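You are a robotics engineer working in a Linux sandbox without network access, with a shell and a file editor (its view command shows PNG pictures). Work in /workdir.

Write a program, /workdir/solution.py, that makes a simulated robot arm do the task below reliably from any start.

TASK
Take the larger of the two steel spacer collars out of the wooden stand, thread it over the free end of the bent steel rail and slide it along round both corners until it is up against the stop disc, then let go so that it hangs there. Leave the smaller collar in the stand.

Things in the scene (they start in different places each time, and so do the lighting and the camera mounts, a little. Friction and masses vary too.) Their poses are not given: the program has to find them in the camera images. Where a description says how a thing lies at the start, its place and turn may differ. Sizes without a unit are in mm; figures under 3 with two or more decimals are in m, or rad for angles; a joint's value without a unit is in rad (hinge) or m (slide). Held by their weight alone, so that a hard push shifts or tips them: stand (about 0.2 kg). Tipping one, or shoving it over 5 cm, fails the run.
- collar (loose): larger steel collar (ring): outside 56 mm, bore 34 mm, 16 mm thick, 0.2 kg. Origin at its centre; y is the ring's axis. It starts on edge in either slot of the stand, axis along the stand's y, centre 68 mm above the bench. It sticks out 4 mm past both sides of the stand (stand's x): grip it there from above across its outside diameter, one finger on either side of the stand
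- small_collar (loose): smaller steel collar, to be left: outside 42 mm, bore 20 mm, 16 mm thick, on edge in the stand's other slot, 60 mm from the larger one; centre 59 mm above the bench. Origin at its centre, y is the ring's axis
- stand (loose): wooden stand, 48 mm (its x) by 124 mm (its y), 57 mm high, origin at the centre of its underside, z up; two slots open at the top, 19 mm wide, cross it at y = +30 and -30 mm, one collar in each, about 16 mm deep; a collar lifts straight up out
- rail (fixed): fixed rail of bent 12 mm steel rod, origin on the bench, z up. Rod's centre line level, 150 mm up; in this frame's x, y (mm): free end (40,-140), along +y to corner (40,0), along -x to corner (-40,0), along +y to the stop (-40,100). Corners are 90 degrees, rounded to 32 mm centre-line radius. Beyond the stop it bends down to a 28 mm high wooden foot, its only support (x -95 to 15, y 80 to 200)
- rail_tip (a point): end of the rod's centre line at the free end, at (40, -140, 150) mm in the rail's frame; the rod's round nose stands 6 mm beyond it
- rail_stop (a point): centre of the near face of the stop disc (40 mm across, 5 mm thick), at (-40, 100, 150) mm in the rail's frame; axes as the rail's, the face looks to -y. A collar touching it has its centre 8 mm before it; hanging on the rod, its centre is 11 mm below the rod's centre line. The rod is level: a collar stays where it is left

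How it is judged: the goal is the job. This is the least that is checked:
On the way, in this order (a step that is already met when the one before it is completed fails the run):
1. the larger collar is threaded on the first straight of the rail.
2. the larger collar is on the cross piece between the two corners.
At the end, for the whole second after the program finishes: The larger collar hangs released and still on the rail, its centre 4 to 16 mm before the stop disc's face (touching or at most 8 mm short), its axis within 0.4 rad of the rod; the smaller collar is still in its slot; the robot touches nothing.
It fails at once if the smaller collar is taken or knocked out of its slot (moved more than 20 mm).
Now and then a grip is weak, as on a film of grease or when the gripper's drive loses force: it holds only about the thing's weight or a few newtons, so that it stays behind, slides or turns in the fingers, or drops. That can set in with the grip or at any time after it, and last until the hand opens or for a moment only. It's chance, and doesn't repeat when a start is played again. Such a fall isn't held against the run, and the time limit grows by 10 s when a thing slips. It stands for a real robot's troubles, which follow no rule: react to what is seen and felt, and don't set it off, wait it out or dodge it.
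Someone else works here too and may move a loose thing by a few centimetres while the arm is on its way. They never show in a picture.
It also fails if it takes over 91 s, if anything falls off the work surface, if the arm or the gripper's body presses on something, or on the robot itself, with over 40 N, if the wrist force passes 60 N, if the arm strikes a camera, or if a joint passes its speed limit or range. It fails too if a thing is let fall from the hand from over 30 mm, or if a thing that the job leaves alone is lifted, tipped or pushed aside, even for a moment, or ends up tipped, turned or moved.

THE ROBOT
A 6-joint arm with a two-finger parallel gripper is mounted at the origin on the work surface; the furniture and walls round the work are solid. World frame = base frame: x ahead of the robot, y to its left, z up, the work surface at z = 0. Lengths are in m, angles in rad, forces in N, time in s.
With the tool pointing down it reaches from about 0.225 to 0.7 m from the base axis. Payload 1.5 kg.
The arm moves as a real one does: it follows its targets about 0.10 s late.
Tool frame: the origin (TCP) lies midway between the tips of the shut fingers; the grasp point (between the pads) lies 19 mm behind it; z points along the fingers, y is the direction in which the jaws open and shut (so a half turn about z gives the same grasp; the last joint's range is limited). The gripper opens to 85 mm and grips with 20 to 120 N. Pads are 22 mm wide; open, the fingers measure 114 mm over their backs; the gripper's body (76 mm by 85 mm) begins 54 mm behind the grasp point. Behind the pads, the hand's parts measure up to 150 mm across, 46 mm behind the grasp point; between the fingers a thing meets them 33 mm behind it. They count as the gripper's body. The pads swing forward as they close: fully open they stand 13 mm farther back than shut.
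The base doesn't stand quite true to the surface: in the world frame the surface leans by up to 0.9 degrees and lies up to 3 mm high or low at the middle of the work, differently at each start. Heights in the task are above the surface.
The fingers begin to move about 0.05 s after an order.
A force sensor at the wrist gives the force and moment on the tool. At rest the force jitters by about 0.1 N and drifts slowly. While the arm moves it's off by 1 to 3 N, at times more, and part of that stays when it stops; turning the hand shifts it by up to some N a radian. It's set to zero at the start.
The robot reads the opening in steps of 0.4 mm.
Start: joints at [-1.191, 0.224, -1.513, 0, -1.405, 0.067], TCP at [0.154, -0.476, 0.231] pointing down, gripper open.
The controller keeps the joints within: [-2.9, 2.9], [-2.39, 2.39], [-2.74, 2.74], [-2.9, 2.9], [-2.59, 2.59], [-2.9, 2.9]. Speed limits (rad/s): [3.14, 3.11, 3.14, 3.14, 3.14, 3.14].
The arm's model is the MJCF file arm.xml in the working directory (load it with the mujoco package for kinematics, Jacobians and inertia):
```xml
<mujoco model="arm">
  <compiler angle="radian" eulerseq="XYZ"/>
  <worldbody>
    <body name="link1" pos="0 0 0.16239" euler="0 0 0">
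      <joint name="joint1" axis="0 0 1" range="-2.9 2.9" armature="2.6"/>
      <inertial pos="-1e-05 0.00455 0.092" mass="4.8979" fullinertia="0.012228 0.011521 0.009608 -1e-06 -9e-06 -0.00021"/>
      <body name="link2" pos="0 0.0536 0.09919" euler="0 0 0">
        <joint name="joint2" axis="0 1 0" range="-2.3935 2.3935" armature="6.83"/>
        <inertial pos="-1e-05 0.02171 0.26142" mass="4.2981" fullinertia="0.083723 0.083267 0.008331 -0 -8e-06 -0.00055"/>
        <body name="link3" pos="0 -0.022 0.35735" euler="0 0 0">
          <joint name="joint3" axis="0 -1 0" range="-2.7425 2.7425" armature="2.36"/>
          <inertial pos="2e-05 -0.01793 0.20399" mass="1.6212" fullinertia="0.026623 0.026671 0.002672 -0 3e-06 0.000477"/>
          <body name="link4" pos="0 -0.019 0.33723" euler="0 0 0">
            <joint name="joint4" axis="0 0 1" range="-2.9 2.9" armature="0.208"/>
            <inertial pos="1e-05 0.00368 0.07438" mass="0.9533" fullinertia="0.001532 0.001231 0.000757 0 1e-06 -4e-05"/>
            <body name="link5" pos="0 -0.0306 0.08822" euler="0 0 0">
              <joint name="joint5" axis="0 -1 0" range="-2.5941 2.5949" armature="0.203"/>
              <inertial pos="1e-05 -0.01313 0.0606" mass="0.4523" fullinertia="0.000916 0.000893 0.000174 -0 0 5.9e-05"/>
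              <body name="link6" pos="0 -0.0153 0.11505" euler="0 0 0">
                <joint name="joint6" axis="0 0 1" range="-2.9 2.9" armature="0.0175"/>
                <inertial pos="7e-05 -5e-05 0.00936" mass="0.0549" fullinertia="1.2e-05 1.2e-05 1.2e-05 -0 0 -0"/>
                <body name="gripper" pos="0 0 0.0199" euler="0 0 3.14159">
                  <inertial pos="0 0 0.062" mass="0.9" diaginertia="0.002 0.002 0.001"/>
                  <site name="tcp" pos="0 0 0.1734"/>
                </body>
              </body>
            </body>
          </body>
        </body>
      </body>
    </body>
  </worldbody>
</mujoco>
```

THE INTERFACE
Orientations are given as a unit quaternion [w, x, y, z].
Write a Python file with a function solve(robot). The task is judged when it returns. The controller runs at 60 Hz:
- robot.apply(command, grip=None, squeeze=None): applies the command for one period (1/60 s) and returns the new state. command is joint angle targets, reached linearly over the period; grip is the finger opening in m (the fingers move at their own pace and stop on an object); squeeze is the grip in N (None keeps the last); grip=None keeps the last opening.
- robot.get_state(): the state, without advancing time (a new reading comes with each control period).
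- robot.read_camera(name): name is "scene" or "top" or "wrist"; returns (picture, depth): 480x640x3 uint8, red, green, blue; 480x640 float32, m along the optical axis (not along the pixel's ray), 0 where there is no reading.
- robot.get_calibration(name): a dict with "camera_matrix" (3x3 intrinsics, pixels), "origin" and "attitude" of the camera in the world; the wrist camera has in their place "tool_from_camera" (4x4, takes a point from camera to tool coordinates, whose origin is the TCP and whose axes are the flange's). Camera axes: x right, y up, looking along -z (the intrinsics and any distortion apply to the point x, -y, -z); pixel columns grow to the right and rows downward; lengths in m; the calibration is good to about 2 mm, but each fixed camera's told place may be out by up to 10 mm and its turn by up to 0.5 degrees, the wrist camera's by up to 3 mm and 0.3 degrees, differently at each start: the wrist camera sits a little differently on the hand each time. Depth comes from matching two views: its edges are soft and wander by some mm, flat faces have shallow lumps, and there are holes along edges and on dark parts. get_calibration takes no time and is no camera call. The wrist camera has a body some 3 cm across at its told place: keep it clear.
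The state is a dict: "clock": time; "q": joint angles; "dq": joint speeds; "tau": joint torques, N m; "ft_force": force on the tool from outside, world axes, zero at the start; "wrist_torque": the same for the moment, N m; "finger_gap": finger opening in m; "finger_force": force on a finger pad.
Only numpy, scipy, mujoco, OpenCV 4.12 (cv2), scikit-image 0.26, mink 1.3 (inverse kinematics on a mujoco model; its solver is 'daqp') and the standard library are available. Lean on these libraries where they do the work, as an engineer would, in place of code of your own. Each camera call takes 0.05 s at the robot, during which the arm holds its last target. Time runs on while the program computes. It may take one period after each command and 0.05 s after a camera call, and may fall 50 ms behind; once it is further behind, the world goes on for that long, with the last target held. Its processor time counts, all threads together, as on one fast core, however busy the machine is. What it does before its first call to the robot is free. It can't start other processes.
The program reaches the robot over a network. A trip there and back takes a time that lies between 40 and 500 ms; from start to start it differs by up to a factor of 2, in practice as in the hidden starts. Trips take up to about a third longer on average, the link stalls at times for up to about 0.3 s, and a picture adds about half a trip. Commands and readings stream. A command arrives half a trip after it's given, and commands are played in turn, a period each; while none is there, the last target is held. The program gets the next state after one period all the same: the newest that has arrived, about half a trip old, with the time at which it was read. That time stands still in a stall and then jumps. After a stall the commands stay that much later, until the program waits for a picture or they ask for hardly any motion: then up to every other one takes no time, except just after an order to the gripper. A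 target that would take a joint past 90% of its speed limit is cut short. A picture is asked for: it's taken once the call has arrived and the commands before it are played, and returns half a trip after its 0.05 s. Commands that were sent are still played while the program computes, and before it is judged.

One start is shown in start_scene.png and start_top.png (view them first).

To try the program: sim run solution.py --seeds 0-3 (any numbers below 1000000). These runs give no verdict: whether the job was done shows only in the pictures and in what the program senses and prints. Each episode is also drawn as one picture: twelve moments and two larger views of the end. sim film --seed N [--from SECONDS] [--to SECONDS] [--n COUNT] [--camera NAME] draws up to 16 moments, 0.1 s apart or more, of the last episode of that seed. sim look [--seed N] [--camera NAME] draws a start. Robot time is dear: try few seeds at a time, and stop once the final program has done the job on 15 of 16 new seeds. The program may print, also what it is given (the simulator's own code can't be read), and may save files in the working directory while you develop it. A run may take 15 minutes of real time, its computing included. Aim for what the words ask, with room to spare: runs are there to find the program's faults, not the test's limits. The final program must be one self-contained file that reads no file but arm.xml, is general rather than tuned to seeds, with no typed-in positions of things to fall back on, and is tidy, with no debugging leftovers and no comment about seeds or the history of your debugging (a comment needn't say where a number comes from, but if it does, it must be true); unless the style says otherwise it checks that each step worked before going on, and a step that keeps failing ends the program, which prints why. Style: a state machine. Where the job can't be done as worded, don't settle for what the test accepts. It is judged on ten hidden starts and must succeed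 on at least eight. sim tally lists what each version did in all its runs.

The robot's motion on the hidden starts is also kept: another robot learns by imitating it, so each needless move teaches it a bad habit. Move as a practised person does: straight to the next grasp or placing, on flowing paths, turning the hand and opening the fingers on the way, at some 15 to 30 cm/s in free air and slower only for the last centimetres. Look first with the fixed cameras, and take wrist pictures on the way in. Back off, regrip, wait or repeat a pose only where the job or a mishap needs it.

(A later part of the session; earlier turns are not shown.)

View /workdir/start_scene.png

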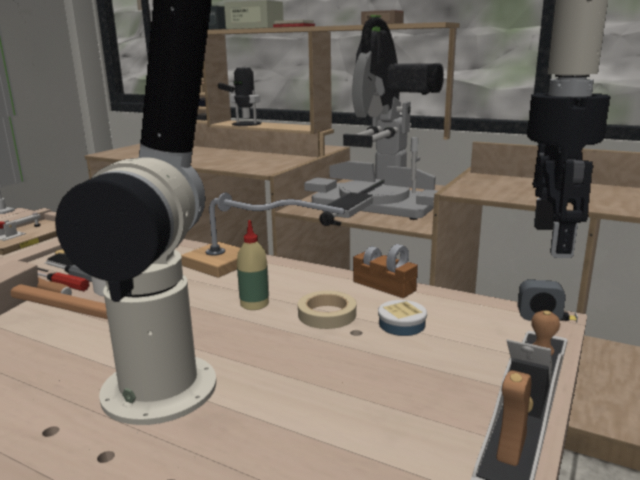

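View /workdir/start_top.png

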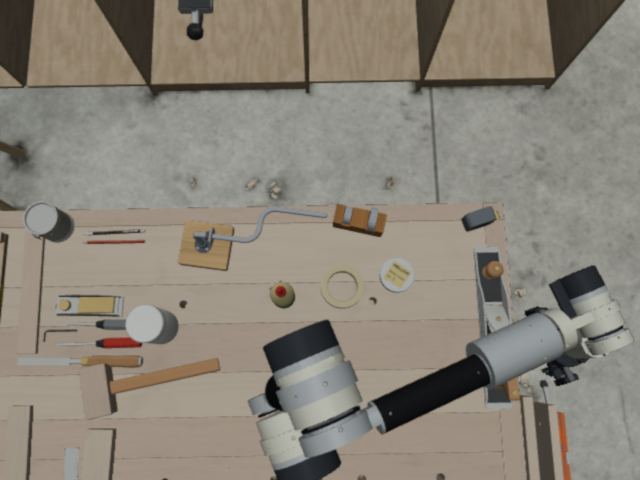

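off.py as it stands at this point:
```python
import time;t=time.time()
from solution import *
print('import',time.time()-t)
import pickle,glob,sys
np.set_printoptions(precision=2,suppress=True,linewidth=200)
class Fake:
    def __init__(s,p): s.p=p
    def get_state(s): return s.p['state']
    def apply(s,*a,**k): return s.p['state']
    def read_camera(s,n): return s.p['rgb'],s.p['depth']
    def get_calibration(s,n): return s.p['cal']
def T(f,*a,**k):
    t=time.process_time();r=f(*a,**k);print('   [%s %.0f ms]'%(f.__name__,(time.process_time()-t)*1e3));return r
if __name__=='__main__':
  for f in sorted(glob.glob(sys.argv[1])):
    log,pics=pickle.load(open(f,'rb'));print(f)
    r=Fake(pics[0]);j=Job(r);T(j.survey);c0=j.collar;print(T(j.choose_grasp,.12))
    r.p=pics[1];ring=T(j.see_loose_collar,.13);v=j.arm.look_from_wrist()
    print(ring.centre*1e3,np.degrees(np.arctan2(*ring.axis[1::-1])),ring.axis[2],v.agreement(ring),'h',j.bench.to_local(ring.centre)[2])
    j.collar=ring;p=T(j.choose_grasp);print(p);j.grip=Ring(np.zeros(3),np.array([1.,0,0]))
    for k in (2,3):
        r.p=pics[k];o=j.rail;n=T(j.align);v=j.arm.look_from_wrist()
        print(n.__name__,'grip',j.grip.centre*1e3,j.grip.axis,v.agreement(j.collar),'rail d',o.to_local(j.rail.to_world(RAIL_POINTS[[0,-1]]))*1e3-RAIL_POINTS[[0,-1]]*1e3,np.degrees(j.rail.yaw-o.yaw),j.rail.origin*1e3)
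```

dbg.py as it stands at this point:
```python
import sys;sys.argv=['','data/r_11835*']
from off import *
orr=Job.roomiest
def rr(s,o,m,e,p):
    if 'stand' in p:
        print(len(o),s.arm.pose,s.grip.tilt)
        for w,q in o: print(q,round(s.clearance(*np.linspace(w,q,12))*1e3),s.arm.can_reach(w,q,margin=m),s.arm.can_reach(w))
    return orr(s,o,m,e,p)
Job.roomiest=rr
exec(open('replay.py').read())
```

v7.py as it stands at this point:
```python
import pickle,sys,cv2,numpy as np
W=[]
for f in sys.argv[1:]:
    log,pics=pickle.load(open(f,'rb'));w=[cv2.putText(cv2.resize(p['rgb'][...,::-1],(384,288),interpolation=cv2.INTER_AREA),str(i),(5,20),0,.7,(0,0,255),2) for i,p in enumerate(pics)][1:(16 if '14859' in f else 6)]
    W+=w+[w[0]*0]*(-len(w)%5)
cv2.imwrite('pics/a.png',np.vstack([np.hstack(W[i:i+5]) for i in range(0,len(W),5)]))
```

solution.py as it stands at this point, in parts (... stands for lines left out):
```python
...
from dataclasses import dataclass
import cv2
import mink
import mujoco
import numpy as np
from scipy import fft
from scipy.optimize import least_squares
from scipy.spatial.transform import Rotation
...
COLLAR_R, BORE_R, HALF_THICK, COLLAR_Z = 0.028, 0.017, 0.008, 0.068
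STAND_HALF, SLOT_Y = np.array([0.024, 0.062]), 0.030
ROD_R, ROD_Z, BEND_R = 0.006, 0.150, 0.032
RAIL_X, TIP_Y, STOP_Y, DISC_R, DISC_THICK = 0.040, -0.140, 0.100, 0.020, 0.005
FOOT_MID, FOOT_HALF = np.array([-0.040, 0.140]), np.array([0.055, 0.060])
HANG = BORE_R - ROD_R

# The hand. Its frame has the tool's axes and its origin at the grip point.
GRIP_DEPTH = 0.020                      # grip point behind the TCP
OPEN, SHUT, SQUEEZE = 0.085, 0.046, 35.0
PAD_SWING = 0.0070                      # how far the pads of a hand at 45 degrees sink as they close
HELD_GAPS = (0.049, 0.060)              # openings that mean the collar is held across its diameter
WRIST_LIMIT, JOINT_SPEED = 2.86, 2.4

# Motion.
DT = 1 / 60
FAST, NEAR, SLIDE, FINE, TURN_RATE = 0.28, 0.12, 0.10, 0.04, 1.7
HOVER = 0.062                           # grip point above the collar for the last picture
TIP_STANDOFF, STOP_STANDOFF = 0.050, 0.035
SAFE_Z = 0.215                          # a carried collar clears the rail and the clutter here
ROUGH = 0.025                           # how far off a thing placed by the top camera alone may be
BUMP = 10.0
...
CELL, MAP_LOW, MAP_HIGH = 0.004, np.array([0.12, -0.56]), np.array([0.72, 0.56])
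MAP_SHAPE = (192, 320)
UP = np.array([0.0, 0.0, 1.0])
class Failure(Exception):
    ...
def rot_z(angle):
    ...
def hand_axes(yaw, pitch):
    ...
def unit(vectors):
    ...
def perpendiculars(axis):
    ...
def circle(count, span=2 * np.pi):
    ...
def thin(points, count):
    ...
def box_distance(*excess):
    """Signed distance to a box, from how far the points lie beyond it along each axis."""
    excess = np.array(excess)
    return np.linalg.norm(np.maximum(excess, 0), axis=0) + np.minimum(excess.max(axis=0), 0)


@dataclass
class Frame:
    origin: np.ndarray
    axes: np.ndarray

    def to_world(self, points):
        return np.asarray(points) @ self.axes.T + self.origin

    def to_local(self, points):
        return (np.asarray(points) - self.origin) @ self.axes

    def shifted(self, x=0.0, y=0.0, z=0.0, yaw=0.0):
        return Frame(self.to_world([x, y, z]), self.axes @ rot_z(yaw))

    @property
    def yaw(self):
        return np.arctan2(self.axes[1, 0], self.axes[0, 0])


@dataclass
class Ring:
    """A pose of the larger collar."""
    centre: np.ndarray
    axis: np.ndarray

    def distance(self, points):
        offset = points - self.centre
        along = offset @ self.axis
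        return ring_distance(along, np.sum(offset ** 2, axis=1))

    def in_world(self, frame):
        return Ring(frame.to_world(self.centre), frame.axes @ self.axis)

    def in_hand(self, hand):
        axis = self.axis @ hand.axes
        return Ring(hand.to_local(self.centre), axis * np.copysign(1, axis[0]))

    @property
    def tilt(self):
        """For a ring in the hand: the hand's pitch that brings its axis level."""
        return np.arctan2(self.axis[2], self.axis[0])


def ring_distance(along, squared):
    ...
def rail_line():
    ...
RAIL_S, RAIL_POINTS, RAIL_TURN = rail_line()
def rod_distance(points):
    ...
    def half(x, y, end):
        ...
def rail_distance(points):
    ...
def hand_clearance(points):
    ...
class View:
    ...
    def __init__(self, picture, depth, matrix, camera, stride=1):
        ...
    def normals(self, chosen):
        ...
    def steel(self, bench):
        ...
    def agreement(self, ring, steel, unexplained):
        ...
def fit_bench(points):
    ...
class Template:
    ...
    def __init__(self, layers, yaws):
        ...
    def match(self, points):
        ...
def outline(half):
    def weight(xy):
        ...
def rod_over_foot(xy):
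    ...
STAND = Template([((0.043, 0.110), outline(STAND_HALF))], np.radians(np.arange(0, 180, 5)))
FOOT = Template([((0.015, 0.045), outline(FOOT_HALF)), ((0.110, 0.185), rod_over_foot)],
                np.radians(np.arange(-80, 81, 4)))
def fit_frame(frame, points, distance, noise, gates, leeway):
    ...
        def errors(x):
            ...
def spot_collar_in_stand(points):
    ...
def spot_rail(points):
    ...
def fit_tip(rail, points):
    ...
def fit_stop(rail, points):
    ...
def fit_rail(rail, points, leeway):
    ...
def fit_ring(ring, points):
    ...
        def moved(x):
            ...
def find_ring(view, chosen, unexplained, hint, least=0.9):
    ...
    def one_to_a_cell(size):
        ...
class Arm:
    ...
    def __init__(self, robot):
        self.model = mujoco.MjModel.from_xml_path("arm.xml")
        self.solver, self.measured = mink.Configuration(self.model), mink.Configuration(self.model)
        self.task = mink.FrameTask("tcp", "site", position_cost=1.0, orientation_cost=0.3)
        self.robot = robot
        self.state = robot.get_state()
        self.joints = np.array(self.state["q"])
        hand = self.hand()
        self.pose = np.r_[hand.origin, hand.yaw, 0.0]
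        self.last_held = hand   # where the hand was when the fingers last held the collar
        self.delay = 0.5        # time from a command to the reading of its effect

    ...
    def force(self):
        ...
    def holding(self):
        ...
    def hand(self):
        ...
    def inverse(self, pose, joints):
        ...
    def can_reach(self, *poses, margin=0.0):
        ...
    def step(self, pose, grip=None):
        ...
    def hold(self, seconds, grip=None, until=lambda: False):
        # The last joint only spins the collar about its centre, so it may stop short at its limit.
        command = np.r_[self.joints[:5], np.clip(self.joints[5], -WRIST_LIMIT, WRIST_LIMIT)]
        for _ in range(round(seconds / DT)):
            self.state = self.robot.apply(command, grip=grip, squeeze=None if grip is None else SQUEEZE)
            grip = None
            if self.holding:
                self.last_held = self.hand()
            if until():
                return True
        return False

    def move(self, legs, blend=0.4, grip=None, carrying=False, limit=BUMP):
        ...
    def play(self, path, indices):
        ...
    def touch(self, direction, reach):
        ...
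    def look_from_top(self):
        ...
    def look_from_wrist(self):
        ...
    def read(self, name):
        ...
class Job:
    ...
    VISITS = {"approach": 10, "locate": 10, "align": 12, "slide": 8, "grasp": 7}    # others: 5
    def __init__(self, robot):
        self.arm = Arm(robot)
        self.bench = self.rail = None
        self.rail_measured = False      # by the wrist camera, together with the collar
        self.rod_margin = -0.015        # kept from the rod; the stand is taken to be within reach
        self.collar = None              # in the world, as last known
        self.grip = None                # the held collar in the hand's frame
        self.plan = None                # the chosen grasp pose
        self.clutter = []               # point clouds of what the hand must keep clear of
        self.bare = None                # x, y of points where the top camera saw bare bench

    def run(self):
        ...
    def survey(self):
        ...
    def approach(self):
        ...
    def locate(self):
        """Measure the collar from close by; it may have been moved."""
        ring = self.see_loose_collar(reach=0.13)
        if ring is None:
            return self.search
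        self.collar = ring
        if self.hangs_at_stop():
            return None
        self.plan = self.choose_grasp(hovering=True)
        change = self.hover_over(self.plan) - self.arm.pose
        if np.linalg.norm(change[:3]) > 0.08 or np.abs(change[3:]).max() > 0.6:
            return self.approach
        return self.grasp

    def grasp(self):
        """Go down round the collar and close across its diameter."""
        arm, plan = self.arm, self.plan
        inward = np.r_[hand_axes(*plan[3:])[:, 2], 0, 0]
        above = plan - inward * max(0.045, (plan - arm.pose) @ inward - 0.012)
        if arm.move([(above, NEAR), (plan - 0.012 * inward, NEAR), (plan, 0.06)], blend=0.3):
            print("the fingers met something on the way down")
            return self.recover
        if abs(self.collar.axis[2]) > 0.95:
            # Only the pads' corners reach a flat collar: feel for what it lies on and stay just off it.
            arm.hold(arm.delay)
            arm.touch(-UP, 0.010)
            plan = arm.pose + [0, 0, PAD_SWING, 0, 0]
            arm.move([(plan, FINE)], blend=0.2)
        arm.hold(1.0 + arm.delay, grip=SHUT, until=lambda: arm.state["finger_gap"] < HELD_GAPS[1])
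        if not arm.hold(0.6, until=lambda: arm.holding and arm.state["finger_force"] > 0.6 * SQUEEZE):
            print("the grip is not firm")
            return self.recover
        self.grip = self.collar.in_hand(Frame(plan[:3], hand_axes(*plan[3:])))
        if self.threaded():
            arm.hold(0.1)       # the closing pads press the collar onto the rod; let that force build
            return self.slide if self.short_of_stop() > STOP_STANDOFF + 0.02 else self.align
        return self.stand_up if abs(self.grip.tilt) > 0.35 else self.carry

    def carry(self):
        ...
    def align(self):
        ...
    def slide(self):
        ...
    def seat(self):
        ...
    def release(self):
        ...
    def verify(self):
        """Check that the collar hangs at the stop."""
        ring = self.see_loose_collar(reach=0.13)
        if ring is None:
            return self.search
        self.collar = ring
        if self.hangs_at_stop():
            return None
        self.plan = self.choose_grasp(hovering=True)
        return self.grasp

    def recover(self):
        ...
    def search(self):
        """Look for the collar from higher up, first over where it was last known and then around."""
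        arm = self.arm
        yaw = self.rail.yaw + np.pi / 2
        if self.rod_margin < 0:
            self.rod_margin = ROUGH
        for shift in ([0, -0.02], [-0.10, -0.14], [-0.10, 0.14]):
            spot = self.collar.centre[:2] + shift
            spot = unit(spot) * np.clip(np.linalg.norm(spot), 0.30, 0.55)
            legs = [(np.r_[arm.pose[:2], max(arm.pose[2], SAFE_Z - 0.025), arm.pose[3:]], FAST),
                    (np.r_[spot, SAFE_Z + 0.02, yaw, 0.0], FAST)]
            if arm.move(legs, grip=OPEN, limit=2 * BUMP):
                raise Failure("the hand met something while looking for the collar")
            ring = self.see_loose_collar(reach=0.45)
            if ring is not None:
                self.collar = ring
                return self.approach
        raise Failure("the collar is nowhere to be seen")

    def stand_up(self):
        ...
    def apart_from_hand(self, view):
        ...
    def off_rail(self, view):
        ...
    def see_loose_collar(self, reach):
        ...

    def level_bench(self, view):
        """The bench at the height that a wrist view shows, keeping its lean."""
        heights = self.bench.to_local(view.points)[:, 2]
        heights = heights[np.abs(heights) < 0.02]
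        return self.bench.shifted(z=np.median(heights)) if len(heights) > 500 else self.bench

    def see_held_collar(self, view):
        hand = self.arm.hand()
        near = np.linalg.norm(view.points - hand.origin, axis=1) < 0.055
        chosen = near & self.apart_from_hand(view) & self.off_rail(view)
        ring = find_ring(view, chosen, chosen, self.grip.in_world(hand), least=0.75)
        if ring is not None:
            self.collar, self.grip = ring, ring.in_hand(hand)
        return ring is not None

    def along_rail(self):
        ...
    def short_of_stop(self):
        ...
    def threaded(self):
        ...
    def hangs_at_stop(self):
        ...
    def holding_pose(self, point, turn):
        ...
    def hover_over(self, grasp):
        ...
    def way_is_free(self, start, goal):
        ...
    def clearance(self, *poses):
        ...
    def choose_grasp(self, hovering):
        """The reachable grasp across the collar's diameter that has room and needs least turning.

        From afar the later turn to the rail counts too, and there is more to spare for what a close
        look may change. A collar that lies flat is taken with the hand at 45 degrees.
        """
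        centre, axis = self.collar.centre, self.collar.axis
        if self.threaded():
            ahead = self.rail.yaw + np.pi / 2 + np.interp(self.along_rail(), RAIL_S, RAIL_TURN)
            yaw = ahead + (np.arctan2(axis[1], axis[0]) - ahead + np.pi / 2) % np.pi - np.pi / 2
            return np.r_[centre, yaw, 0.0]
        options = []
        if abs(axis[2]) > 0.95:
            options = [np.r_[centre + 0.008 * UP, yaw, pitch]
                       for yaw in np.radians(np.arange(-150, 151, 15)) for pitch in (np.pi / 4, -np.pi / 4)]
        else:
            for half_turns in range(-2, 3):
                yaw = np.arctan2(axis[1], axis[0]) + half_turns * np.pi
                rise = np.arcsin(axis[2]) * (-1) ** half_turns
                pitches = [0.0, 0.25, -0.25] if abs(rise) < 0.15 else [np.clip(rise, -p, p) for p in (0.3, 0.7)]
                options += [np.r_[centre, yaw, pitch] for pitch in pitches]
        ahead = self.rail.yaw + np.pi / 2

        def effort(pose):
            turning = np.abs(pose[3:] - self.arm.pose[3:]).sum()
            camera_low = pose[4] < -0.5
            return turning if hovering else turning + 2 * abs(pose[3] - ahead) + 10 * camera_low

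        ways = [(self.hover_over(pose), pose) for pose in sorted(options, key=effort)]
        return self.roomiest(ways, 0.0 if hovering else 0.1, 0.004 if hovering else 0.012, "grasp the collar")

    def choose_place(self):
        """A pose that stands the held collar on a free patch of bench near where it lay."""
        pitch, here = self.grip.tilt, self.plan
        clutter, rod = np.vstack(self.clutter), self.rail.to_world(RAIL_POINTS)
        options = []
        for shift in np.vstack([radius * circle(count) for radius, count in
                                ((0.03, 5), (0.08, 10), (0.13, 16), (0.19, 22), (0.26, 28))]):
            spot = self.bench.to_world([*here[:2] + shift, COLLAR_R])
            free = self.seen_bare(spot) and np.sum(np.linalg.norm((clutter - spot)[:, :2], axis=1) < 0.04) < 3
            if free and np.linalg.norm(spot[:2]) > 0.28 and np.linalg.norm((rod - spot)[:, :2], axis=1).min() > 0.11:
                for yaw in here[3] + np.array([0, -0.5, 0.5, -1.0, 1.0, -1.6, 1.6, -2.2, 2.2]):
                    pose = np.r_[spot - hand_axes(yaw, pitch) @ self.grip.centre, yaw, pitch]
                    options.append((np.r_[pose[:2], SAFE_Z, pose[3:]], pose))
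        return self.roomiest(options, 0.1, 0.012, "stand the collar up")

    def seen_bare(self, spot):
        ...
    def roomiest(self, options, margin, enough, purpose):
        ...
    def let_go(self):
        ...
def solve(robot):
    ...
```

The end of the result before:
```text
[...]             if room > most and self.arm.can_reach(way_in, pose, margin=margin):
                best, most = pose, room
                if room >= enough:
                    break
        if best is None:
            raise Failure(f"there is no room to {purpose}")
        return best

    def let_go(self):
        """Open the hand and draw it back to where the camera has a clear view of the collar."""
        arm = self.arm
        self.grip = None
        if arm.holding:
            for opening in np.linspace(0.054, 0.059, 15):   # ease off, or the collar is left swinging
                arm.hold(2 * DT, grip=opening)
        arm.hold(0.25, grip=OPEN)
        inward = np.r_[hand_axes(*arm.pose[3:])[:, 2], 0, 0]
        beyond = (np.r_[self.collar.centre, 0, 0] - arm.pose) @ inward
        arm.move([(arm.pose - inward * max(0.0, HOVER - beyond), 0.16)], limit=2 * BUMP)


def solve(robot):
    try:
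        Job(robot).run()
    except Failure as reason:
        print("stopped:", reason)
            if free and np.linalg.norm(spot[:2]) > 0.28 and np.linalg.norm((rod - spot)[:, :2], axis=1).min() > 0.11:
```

```bash
cd /workdir; python - <<'E'
s=open('solution.py').read()
def R(a,b):
    global s
    assert s.count(a)==1,a
    s=s.replace(a,b)
R("OPEN, SHUT, SQUEEZE = 0.085, 0.046, 35.0\n","OPEN, SHUT = 0.085, 0.046\nSQUEEZE, CORNER_SQUEEZE = 25.0, 35.0    # light, so that a jammed collar slips before forces grow\n")
R("squeeze=None if grip is None else SQUEEZE","squeeze=None if grip is None else self.squeeze")
R("        self.last_held = hand ","        self.squeeze = SQUEEZE\n        self.last_held = hand ")
R("""        if abs(self.collar.axis[2]) > 0.95:
            # Only""","""        arm.squeeze = CORNER_SQUEEZE if self.collar.flat else SQUEEZE
        if self.collar.flat:
            # Only""")
R("> 0.6 * SQUEEZE","> 0.6 * arm.squeeze")
R("        if abs(axis[2]) > 0.95:","        if self.collar.flat:")
R("""    @property
    def tilt(self):""","""    @property
    def flat(self):
        return abs(self.axis[2]) > 0.95

    @property
    def tilt(self):""")
R("""            if free and np.linalg.norm(spot[:2]) > 0.28 and np.linalg.norm((rod - spot)[:, :2], axis=1).min() > 0.11:
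""","""            from_rail = np.linalg.norm((rod - spot)[:, :2], axis=1).min()
            if free and from_rail > 0.11 and np.linalg.norm(spot[:2]) > 0.28:
""")
R("""        if ring is not None:
            self.collar, self.grip = ring, ring.in_hand(hand)
        return ring is not None
""","""        if ring is None:
            return False
        slid = np.linalg.norm((hand.to_local(ring.centre) - self.grip.centre)[[0, 2]])
        if slid > 0.002:
            print(f"the collar has moved {slid * 1000:.1f} mm in the fingers")
        self.collar, self.grip = ring, ring.in_hand(hand)
        return True
""")
R("    def see_held_collar(self, view):\n","    def see_held_collar(self, view):\n        \"\"\"Measure how the collar sits in the fingers. Returns whether it was found.\"\"\"\n")
R("        self.rod_margin = -0.015        # kept from the rod; the stand is taken to be within reach","        self.rod_margin = -0.015        # room kept from the rod; lenient for the grasp at the stand")
open('solution.py','w').write(s)
E
python -m pyflakes solution.py 2>/dev/null; cat > dbg.py <<'E'
from off import *
seen=set()
for f in sorted(glob.glob('old/r_*')):
    if f[6:11] in seen: continue
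    log,pics=pickle.load(open(f,'rb'))
    r=Fake(pics[0]);j=Job(r);j.survey();c0=j.collar.centre;t0=j.rail.to_world(RAIL_POINTS[-1])
    r.p=pics[1];c=j.see_loose_collar(.13);seen.add(f[6:11])
    tip=j.rail.to_local(c0)-RAIL_POINTS[0]
    print(f[6:11],((c.centre-c0)*1e3).round(),(tip[:2]*1e3).round(),end=' | ')
E
python dbg.py; echo
f(){ grep -vE "drawn|s  (survey|release)" | tr -s ' ' | tr '\n' ' ' | sed 's/seed /\nseed /g;s/(forces[^)]*)//g'; }
sim run solution.py --seeds 200-207 | f
```

```text
import 2.3353710174560547
11250 [8. 3. 4.] [ -96. -281.] | 11507 [-1. -4. -7.] [-139. -149.] | 11642 [0. 2. 2.] [ -16. -172.] | 11835 [-3. -7.  3.] [   8. -169.] | 12036 [-2.  1.  1.] [ -94. -181.] | 12220 [ -1. -13.  -4.] [ -15. -229.] | 12938 [ 2. -9. -1.] [  60. -279.] | 12986 [ -0. -14.  -1.] [-149. -250.] | 13096 [11. -3. -7.] [  78. -196.] | 13530 [ -8. -11.  -3.] [   1. -254.] | 13687 [12.  8.  1.] [  28. -188.] | 13858 [-7. -2. -1.] [ -59. -261.] | 13862 [ -3. -21.   3.] [ -94. -153.] | 13938 [ 1.  2. -1.] [  -3. -227.] | 14032 [5. 7. 3.] [  15. -140.] | 14238 [13. -9.  6.] [ -75. -301.] | 14254 [-5. -3. -8.] [  11. -311.] | 14514 [  3.   6. -10.] [ -82. -355.] | 14535 [-0. 14. -2.] [  43. -295.] | 14652 [ 2.  8. -7.] [ -61. -250.] | 14766 [-9. -6. -8.] [  18. -217.] | 14782 [ 6. -4.  6.] [   5. -357.] | 14859 [ 7. -9.  2.] [ -55. -354.] | 15161 [-3. -4. -1.] [  -2. -143.] | 15266 [-6. -4. -4.] [-158. -308.] | 15408 [ 9. -5.  4.] [ -82. -134.] | 15782 [ 1.  5. -4.] [  31. -288.] | 16029 [-2.  3. -3.] [   7. -146.] | 16166 [ 7.  1. 12.] [ -13. -169.] | 16388 [ -6. -13.   2.] [ -32. -189.] | 16456 [ 7. -7.  8.] [-38. -92.] | 16717 [-5.  1. -4.] [  37. -143.] | 16776 [-4. -8. -1.] [ -64. -224.] | 17081 [-11.  -7. -11.] [  53. -194.] | 17250 [ 7.  2. -4.] [ -83. -249.] | 17656 [10. -4.  9.] [   8. -181.] | 17721 [-12. -11.  -6.] [ -33. -245.] | 17892 [  7. -16.   4.] [ -93. -204.] | 18292 [-6. -9. -9.] [ -22. -353.] | 

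seed 200: ran (20.79 s, 0.24 s of it while the program computed)  peaks : {'wrist_N': 3.61, 'joint_speed': 0.56}  printed:  0.5 s approach  3.0 s locate  3.7 s grasp  5.5 s carry  7.2 s align  8.0 s slide  12.4 s align  13.0 s seat  the stop was not felt  18.5 s verify  done: the collar hangs 0.0 mm from the stop, 0.02 rad askew 
seed 201: ran (18.02 s, 0.13 s of it while the program computed)  peaks : {'wrist_N': 9.72, 'joint_speed': 0.56}  printed:  0.3 s approach  3.1 s locate  3.8 s grasp  5.3 s carry  6.7 s align  7.4 s slide  11.6 s align  12.2 s seat  16.0 s verify  done: the collar hangs 0.3 mm from the stop, 0.03 rad askew 
seed 202: ran (19.62 s, 0.17 s of it while the program computed)  peaks : {'wrist_N': 7.59, 'joint_speed': 0.56}  printed:  0.5 s approach  3.4 s locate  4.0 s grasp  5.8 s carry  7.5 s align  8.2 s slide  12.7 s align  13.4 s seat  17.5 s verify  done: the collar hangs 0.0 mm from the stop, 0.01 rad askew 
seed 203: ran (17.02 s, 0.25 s of it while the program computed)  peaks : {'wrist_N': 7.6, 'joint_speed': 0.56}  printed:  0.2 s approach  3.0 s locate  3.5 s grasp  5.1 s carry  6.5 s align  6.9 s slide  11.0 s align  11.6 s seat  15.1 s verify  done: the collar hangs 0.5 mm from the stop, 0.01 rad askew 
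seed 204: ran (18.48 s, 0.37 s of it while the program computed)  peaks : {'wrist_N': 9.04, 'joint_speed': 0.56}  printed:  0.4 s approach  3.2 s locate  3.9 s grasp  5.6 s carry  7.0 s align  7.5 s slide  11.9 s align  12.5 s seat  16.4 s verify  done: the collar hangs 0.0 mm from the stop, 0.00 rad askew 
seed 205: ran (17.02 s, 0.14 s of it while the program computed)  peaks : {'wrist_N': 7.75, 'joint_speed': 0.56}  printed:  0.3 s approach  3.0 s locate  3.6 s grasp  5.0 s carry  6.2 s align  6.6 s slide  10.9 s align  11.4 s seat  15.0 s verify  done: the collar hangs 0.0 mm from the stop, 0.01 rad askew 
seed 206: ran (17.26 s, 0.31 s of it while the program computed)  peaks : {'wrist_N': 7.33, 'joint_speed': 0.57}  printed:  0.2 s approach  3.1 s locate  3.5 s grasp  5.2 s carry  6.4 s align  6.9 s slide  11.2 s align  11.7 s seat  15.4 s verify  done: the collar hangs 0.0 mm from the stop, 0.03 rad askew 
seed 207: ran (18.35 s, 0.15 s of it while the program computed)  peaks : {'wrist_N': 7.07, 'joint_speed': 0.56}  printed:  0.4 s approach  2.8 s locate  3.4 s grasp  5.0 s carry  6.3 s align  7.0 s slide  11.4 s align  12.1 s seat  16.1 s verify  done: the collar hangs 0.5 mm from the stop, 0.01 rad askew 8 run
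```

```bash
cd /workdir; f(){ grep -vE "drawn|s  (survey|release)" | tr -s ' ' | tr '\n' ' ' | sed 's/seed /\nseed /g;s/(forces[^)]*)//g'; }
sim film --seed 200 --from 12.5 --to 19 --n 12 --camera wrist; sim run solution.py --seeds 208-215 | f; cp $(ls -t pics/part*200.png | head -1) pics/b.png
python - <<'E'
import cv2,glob,numpy as np
I=[cv2.resize(cv2.imread(glob.glob(f'pics/film_*_{s}.png')[0])[675:],(640,240),interpolation=cv2.INTER_AREA) for s in range(200,216)]+[np.zeros((240,640,3),'u1')]*2
cv2.imwrite('pics/a.png',np.vstack([np.hstack(I[i:i+3]) for i in range(0,18,3)]))
E
```

View /workdir/pics/b.png

View /workdir/pics/a.png

```text
picture: /workdir/pics/part_2_200.png

seed 208: ran (18.53 s, 0.13 s of it while the program computed)  peaks : {'wrist_N': 7.48, 'joint_speed': 0.56}  printed:  0.3 s approach  3.2 s locate  3.7 s grasp  5.2 s carry  7.0 s align  7.5 s slide  11.9 s align  12.5 s seat  16.5 s verify  done: the collar hangs 0.0 mm from the stop, 0.01 rad askew 
seed 209: ran (19.43 s, 0.1 s of it while the program computed)  peaks : {'wrist_N': 7.67, 'joint_speed': 0.56}  printed:  0.4 s approach  3.2 s locate  4.0 s grasp  5.5 s carry  7.3 s align  8.1 s slide  12.6 s align  13.3 s seat  17.3 s verify  done: the collar hangs 0.0 mm from the stop, 0.01 rad askew 
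seed 210: ran (18.11 s, 0.23 s of it while the program computed)  peaks : {'wrist_N': 6.99, 'joint_speed': 0.57}  printed:  0.2 s approach  3.0 s locate  3.6 s grasp  5.3 s carry  6.8 s align  7.2 s slide  11.8 s align  12.4 s seat  16.2 s verify  done: the collar hangs 0.0 mm from the stop, 0.02 rad askew 
seed 211: ran (17.67 s, 0.18 s of it while the program computed)  peaks : {'wrist_N': 7.61, 'joint_speed': 0.56}  printed:  0.2 s approach  2.9 s locate  3.4 s grasp  4.8 s carry  6.5 s align  7.0 s slide  11.4 s align  11.9 s seat  15.8 s verify  done: the collar hangs 0.2 mm from the stop, 0.01 rad askew 
seed 212: ran (17.37 s, 0.13 s of it while the program computed)  peaks : {'wrist_N': 9.08, 'joint_speed': 0.57}  printed:  0.3 s approach  3.0 s locate  3.5 s grasp  5.0 s carry  6.7 s align  7.2 s slide  11.5 s align  12.0 s seat  15.5 s verify  done: the collar hangs 0.4 mm from the stop, 0.02 rad askew 
seed 213: ran (16.85 s, 0.25 s of it while the program computed)  peaks : {'wrist_N': 6.91, 'joint_speed': 0.56}  printed:  0.2 s approach  2.8 s locate  3.3 s grasp  4.9 s carry  6.3 s align  6.8 s slide  11.1 s align  11.5 s seat  15.0 s verify  done: the collar hangs 0.0 mm from the stop, 0.03 rad askew 
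seed 214: ran (18.26 s, 0.26 s of it while the program computed)  peaks : {'wrist_N': 8.24, 'joint_speed': 0.57}  printed:  0.3 s approach  2.8 s locate  3.3 s grasp  5.1 s carry  6.6 s align  7.2 s slide  11.7 s align  12.3 s seat  16.2 s verify  done: the collar hangs 0.2 mm from the stop, 0.01 rad askew 
seed 215: ran (18.22 s, 0.12 s of it while the program computed)  peaks : {'wrist_N': 7.54, 'joint_speed': 0.56}  printed:  0.3 s approach  3.1 s locate  3.6 s grasp  5.1 s carry  6.9 s align  7.4 s slide  11.7 s align  12.3 s seat  16.2 s verify  done: the collar hangs 0.0 mm from the stop, 0.01 rad askew 8 run
```

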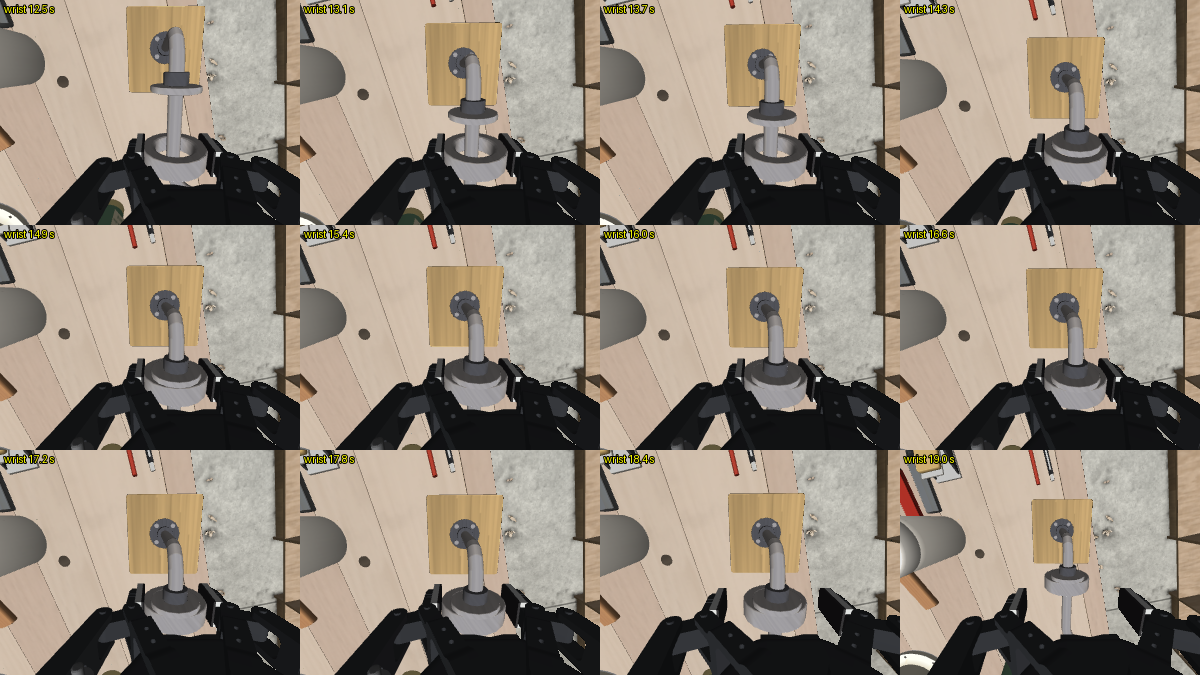

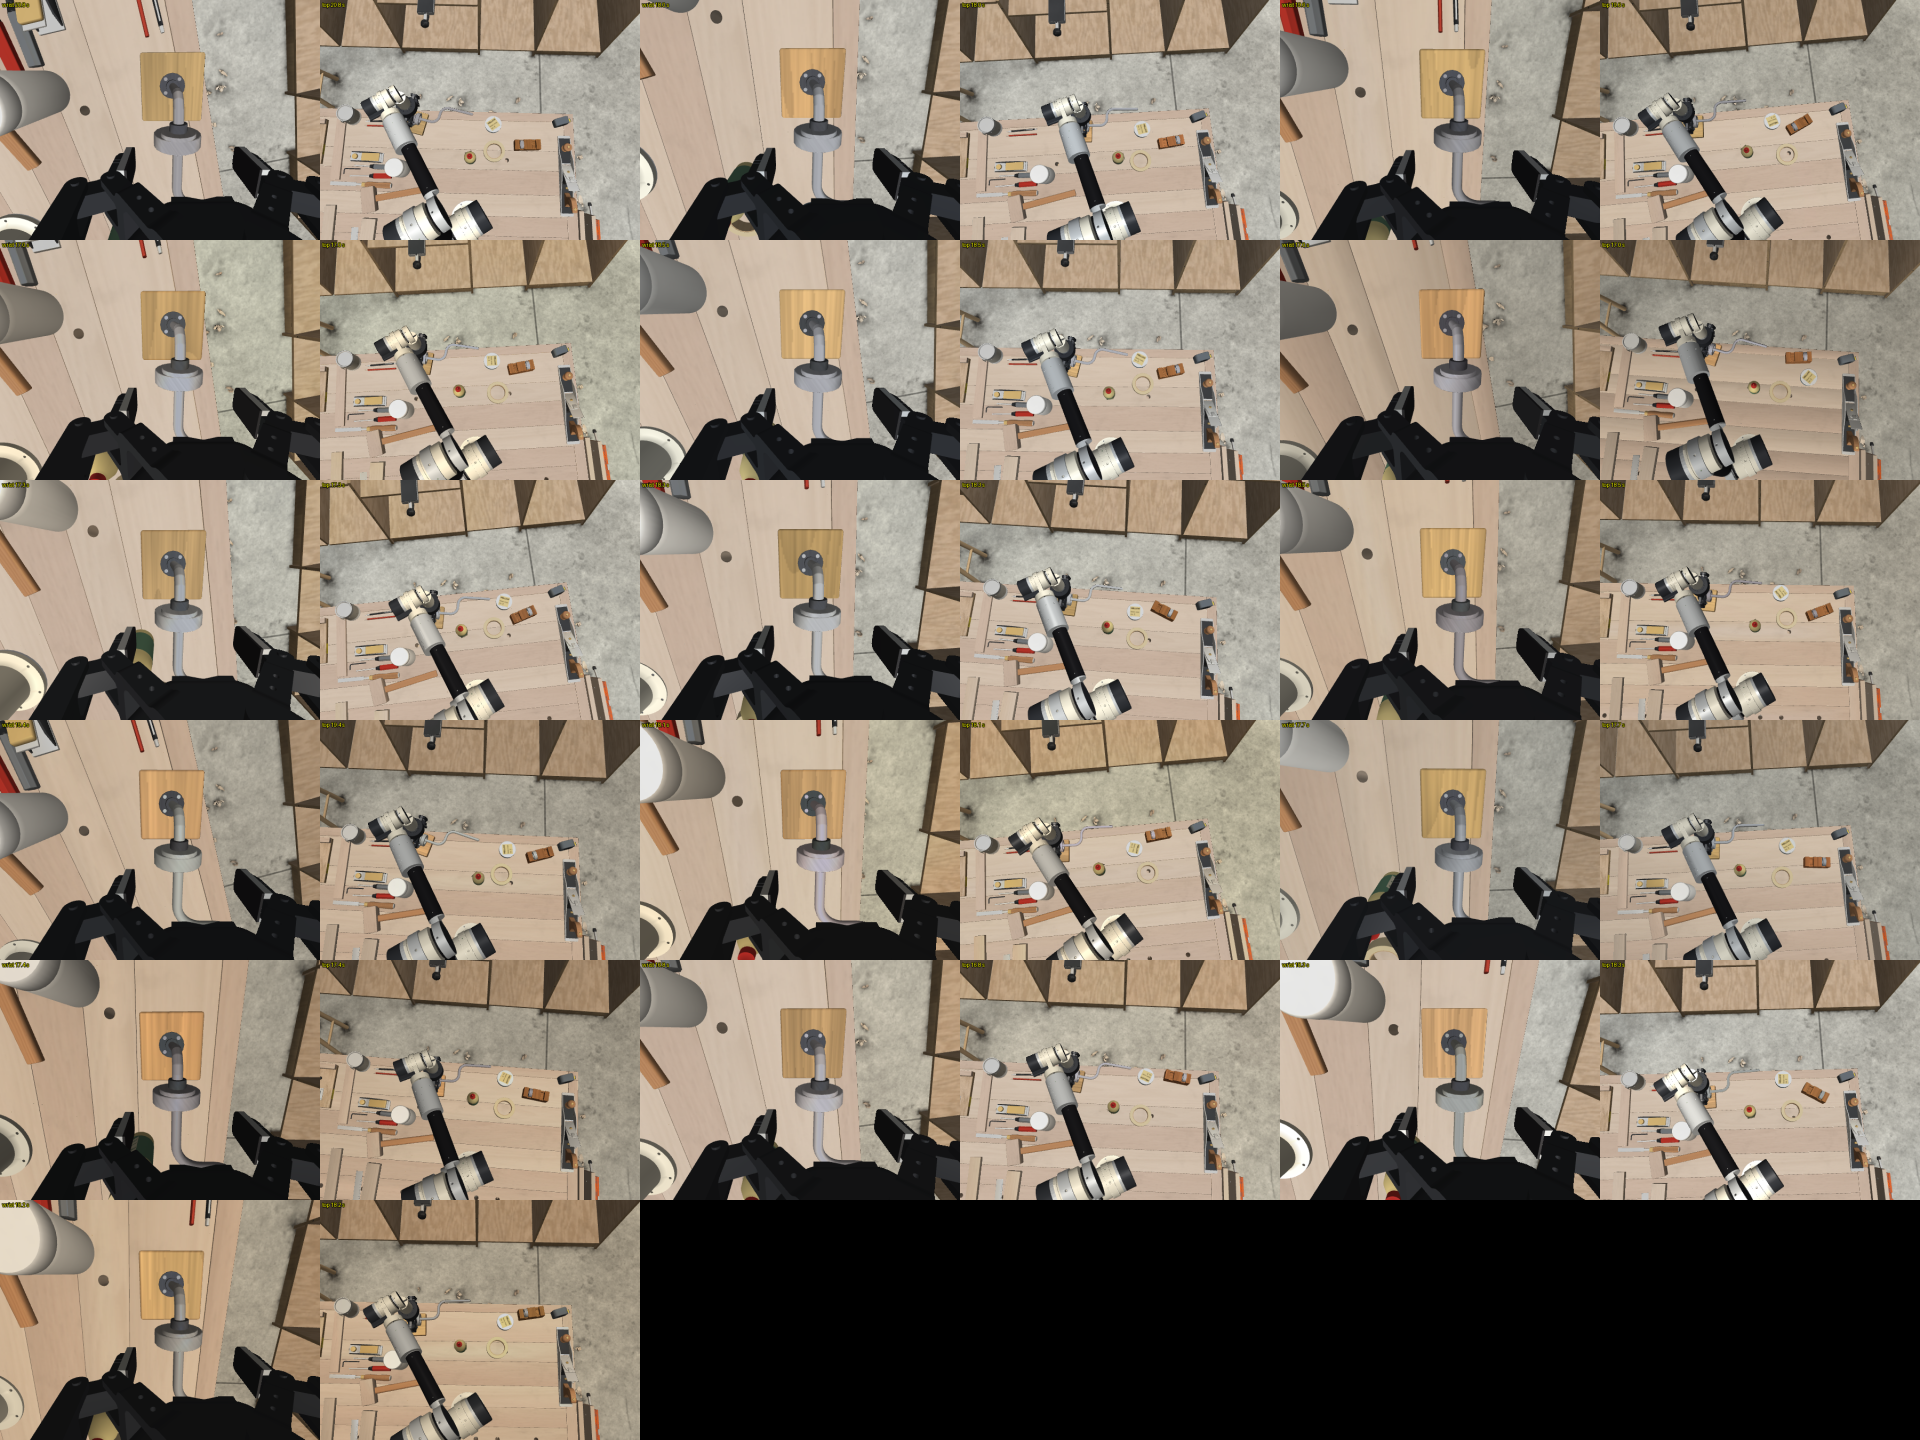

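```bash
cd /workdir; mkdir -p dev; for x in *.py; do [ $x = solution.py ] || mv $x dev/; done; rm -rf old keep data __pycache__; ls; grep -niE "seed[ s]|debug|open\(" solution.py; sim tally | tail -8
```

```text
arm.xml
dev
pics
solution.py
start_scene.png
start_top.png
418:    A hint is tried first. Otherwise seed points are each taken to lie on the rim or on a face, the
432:    sample, seeds = points[one_to_a_cell(0.004)], thin(one_to_a_cell(0.009), 120)
434:    for point, normal in zip(points[seeds], view.normals(np.flatnonzero(chosen)[seeds])):
version 19, td.py: 2 runs, on seeds 27-28; peak wrist force 12 N, highest fall 5 mm, largest shift of a thing to be left alone 3 mm
version 20, td.py: 1 runs, on seeds 18; peak wrist force 34 N, highest fall 87 mm, largest shift of a thing to be left alone 1 mm
version 21, td.py: 1 runs, on seeds 19; peak wrist force 48 N, highest fall 77 mm, largest shift of a thing to be left alone 2 mm
version 22, td.py: 3 runs, on seeds 27,29-30; peak wrist force 7 N, highest fall 0 mm, largest shift of a thing to be left alone 1 mm
version 23, td.py: 1 runs, on seeds 18; peak wrist force 18 N, highest fall 87 mm, largest shift of a thing to be left alone 0 mm
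version 24, td.py: 2 runs, on seeds 19,31; peak wrist force 34 N, highest fall 92 mm, largest shift of a thing to be left alone 7 mm
version 25, td.py: 1 runs, on seeds 18; peak wrist force 16 N, highest fall 67 mm, largest shift of a thing to be left alone 1 mm
version 26, solution.py as it stands: 16 runs, on seeds 200-215; peak wrist force 10 N, highest fall 0 mm, largest shift of a thing to be left alone 3 mm
```

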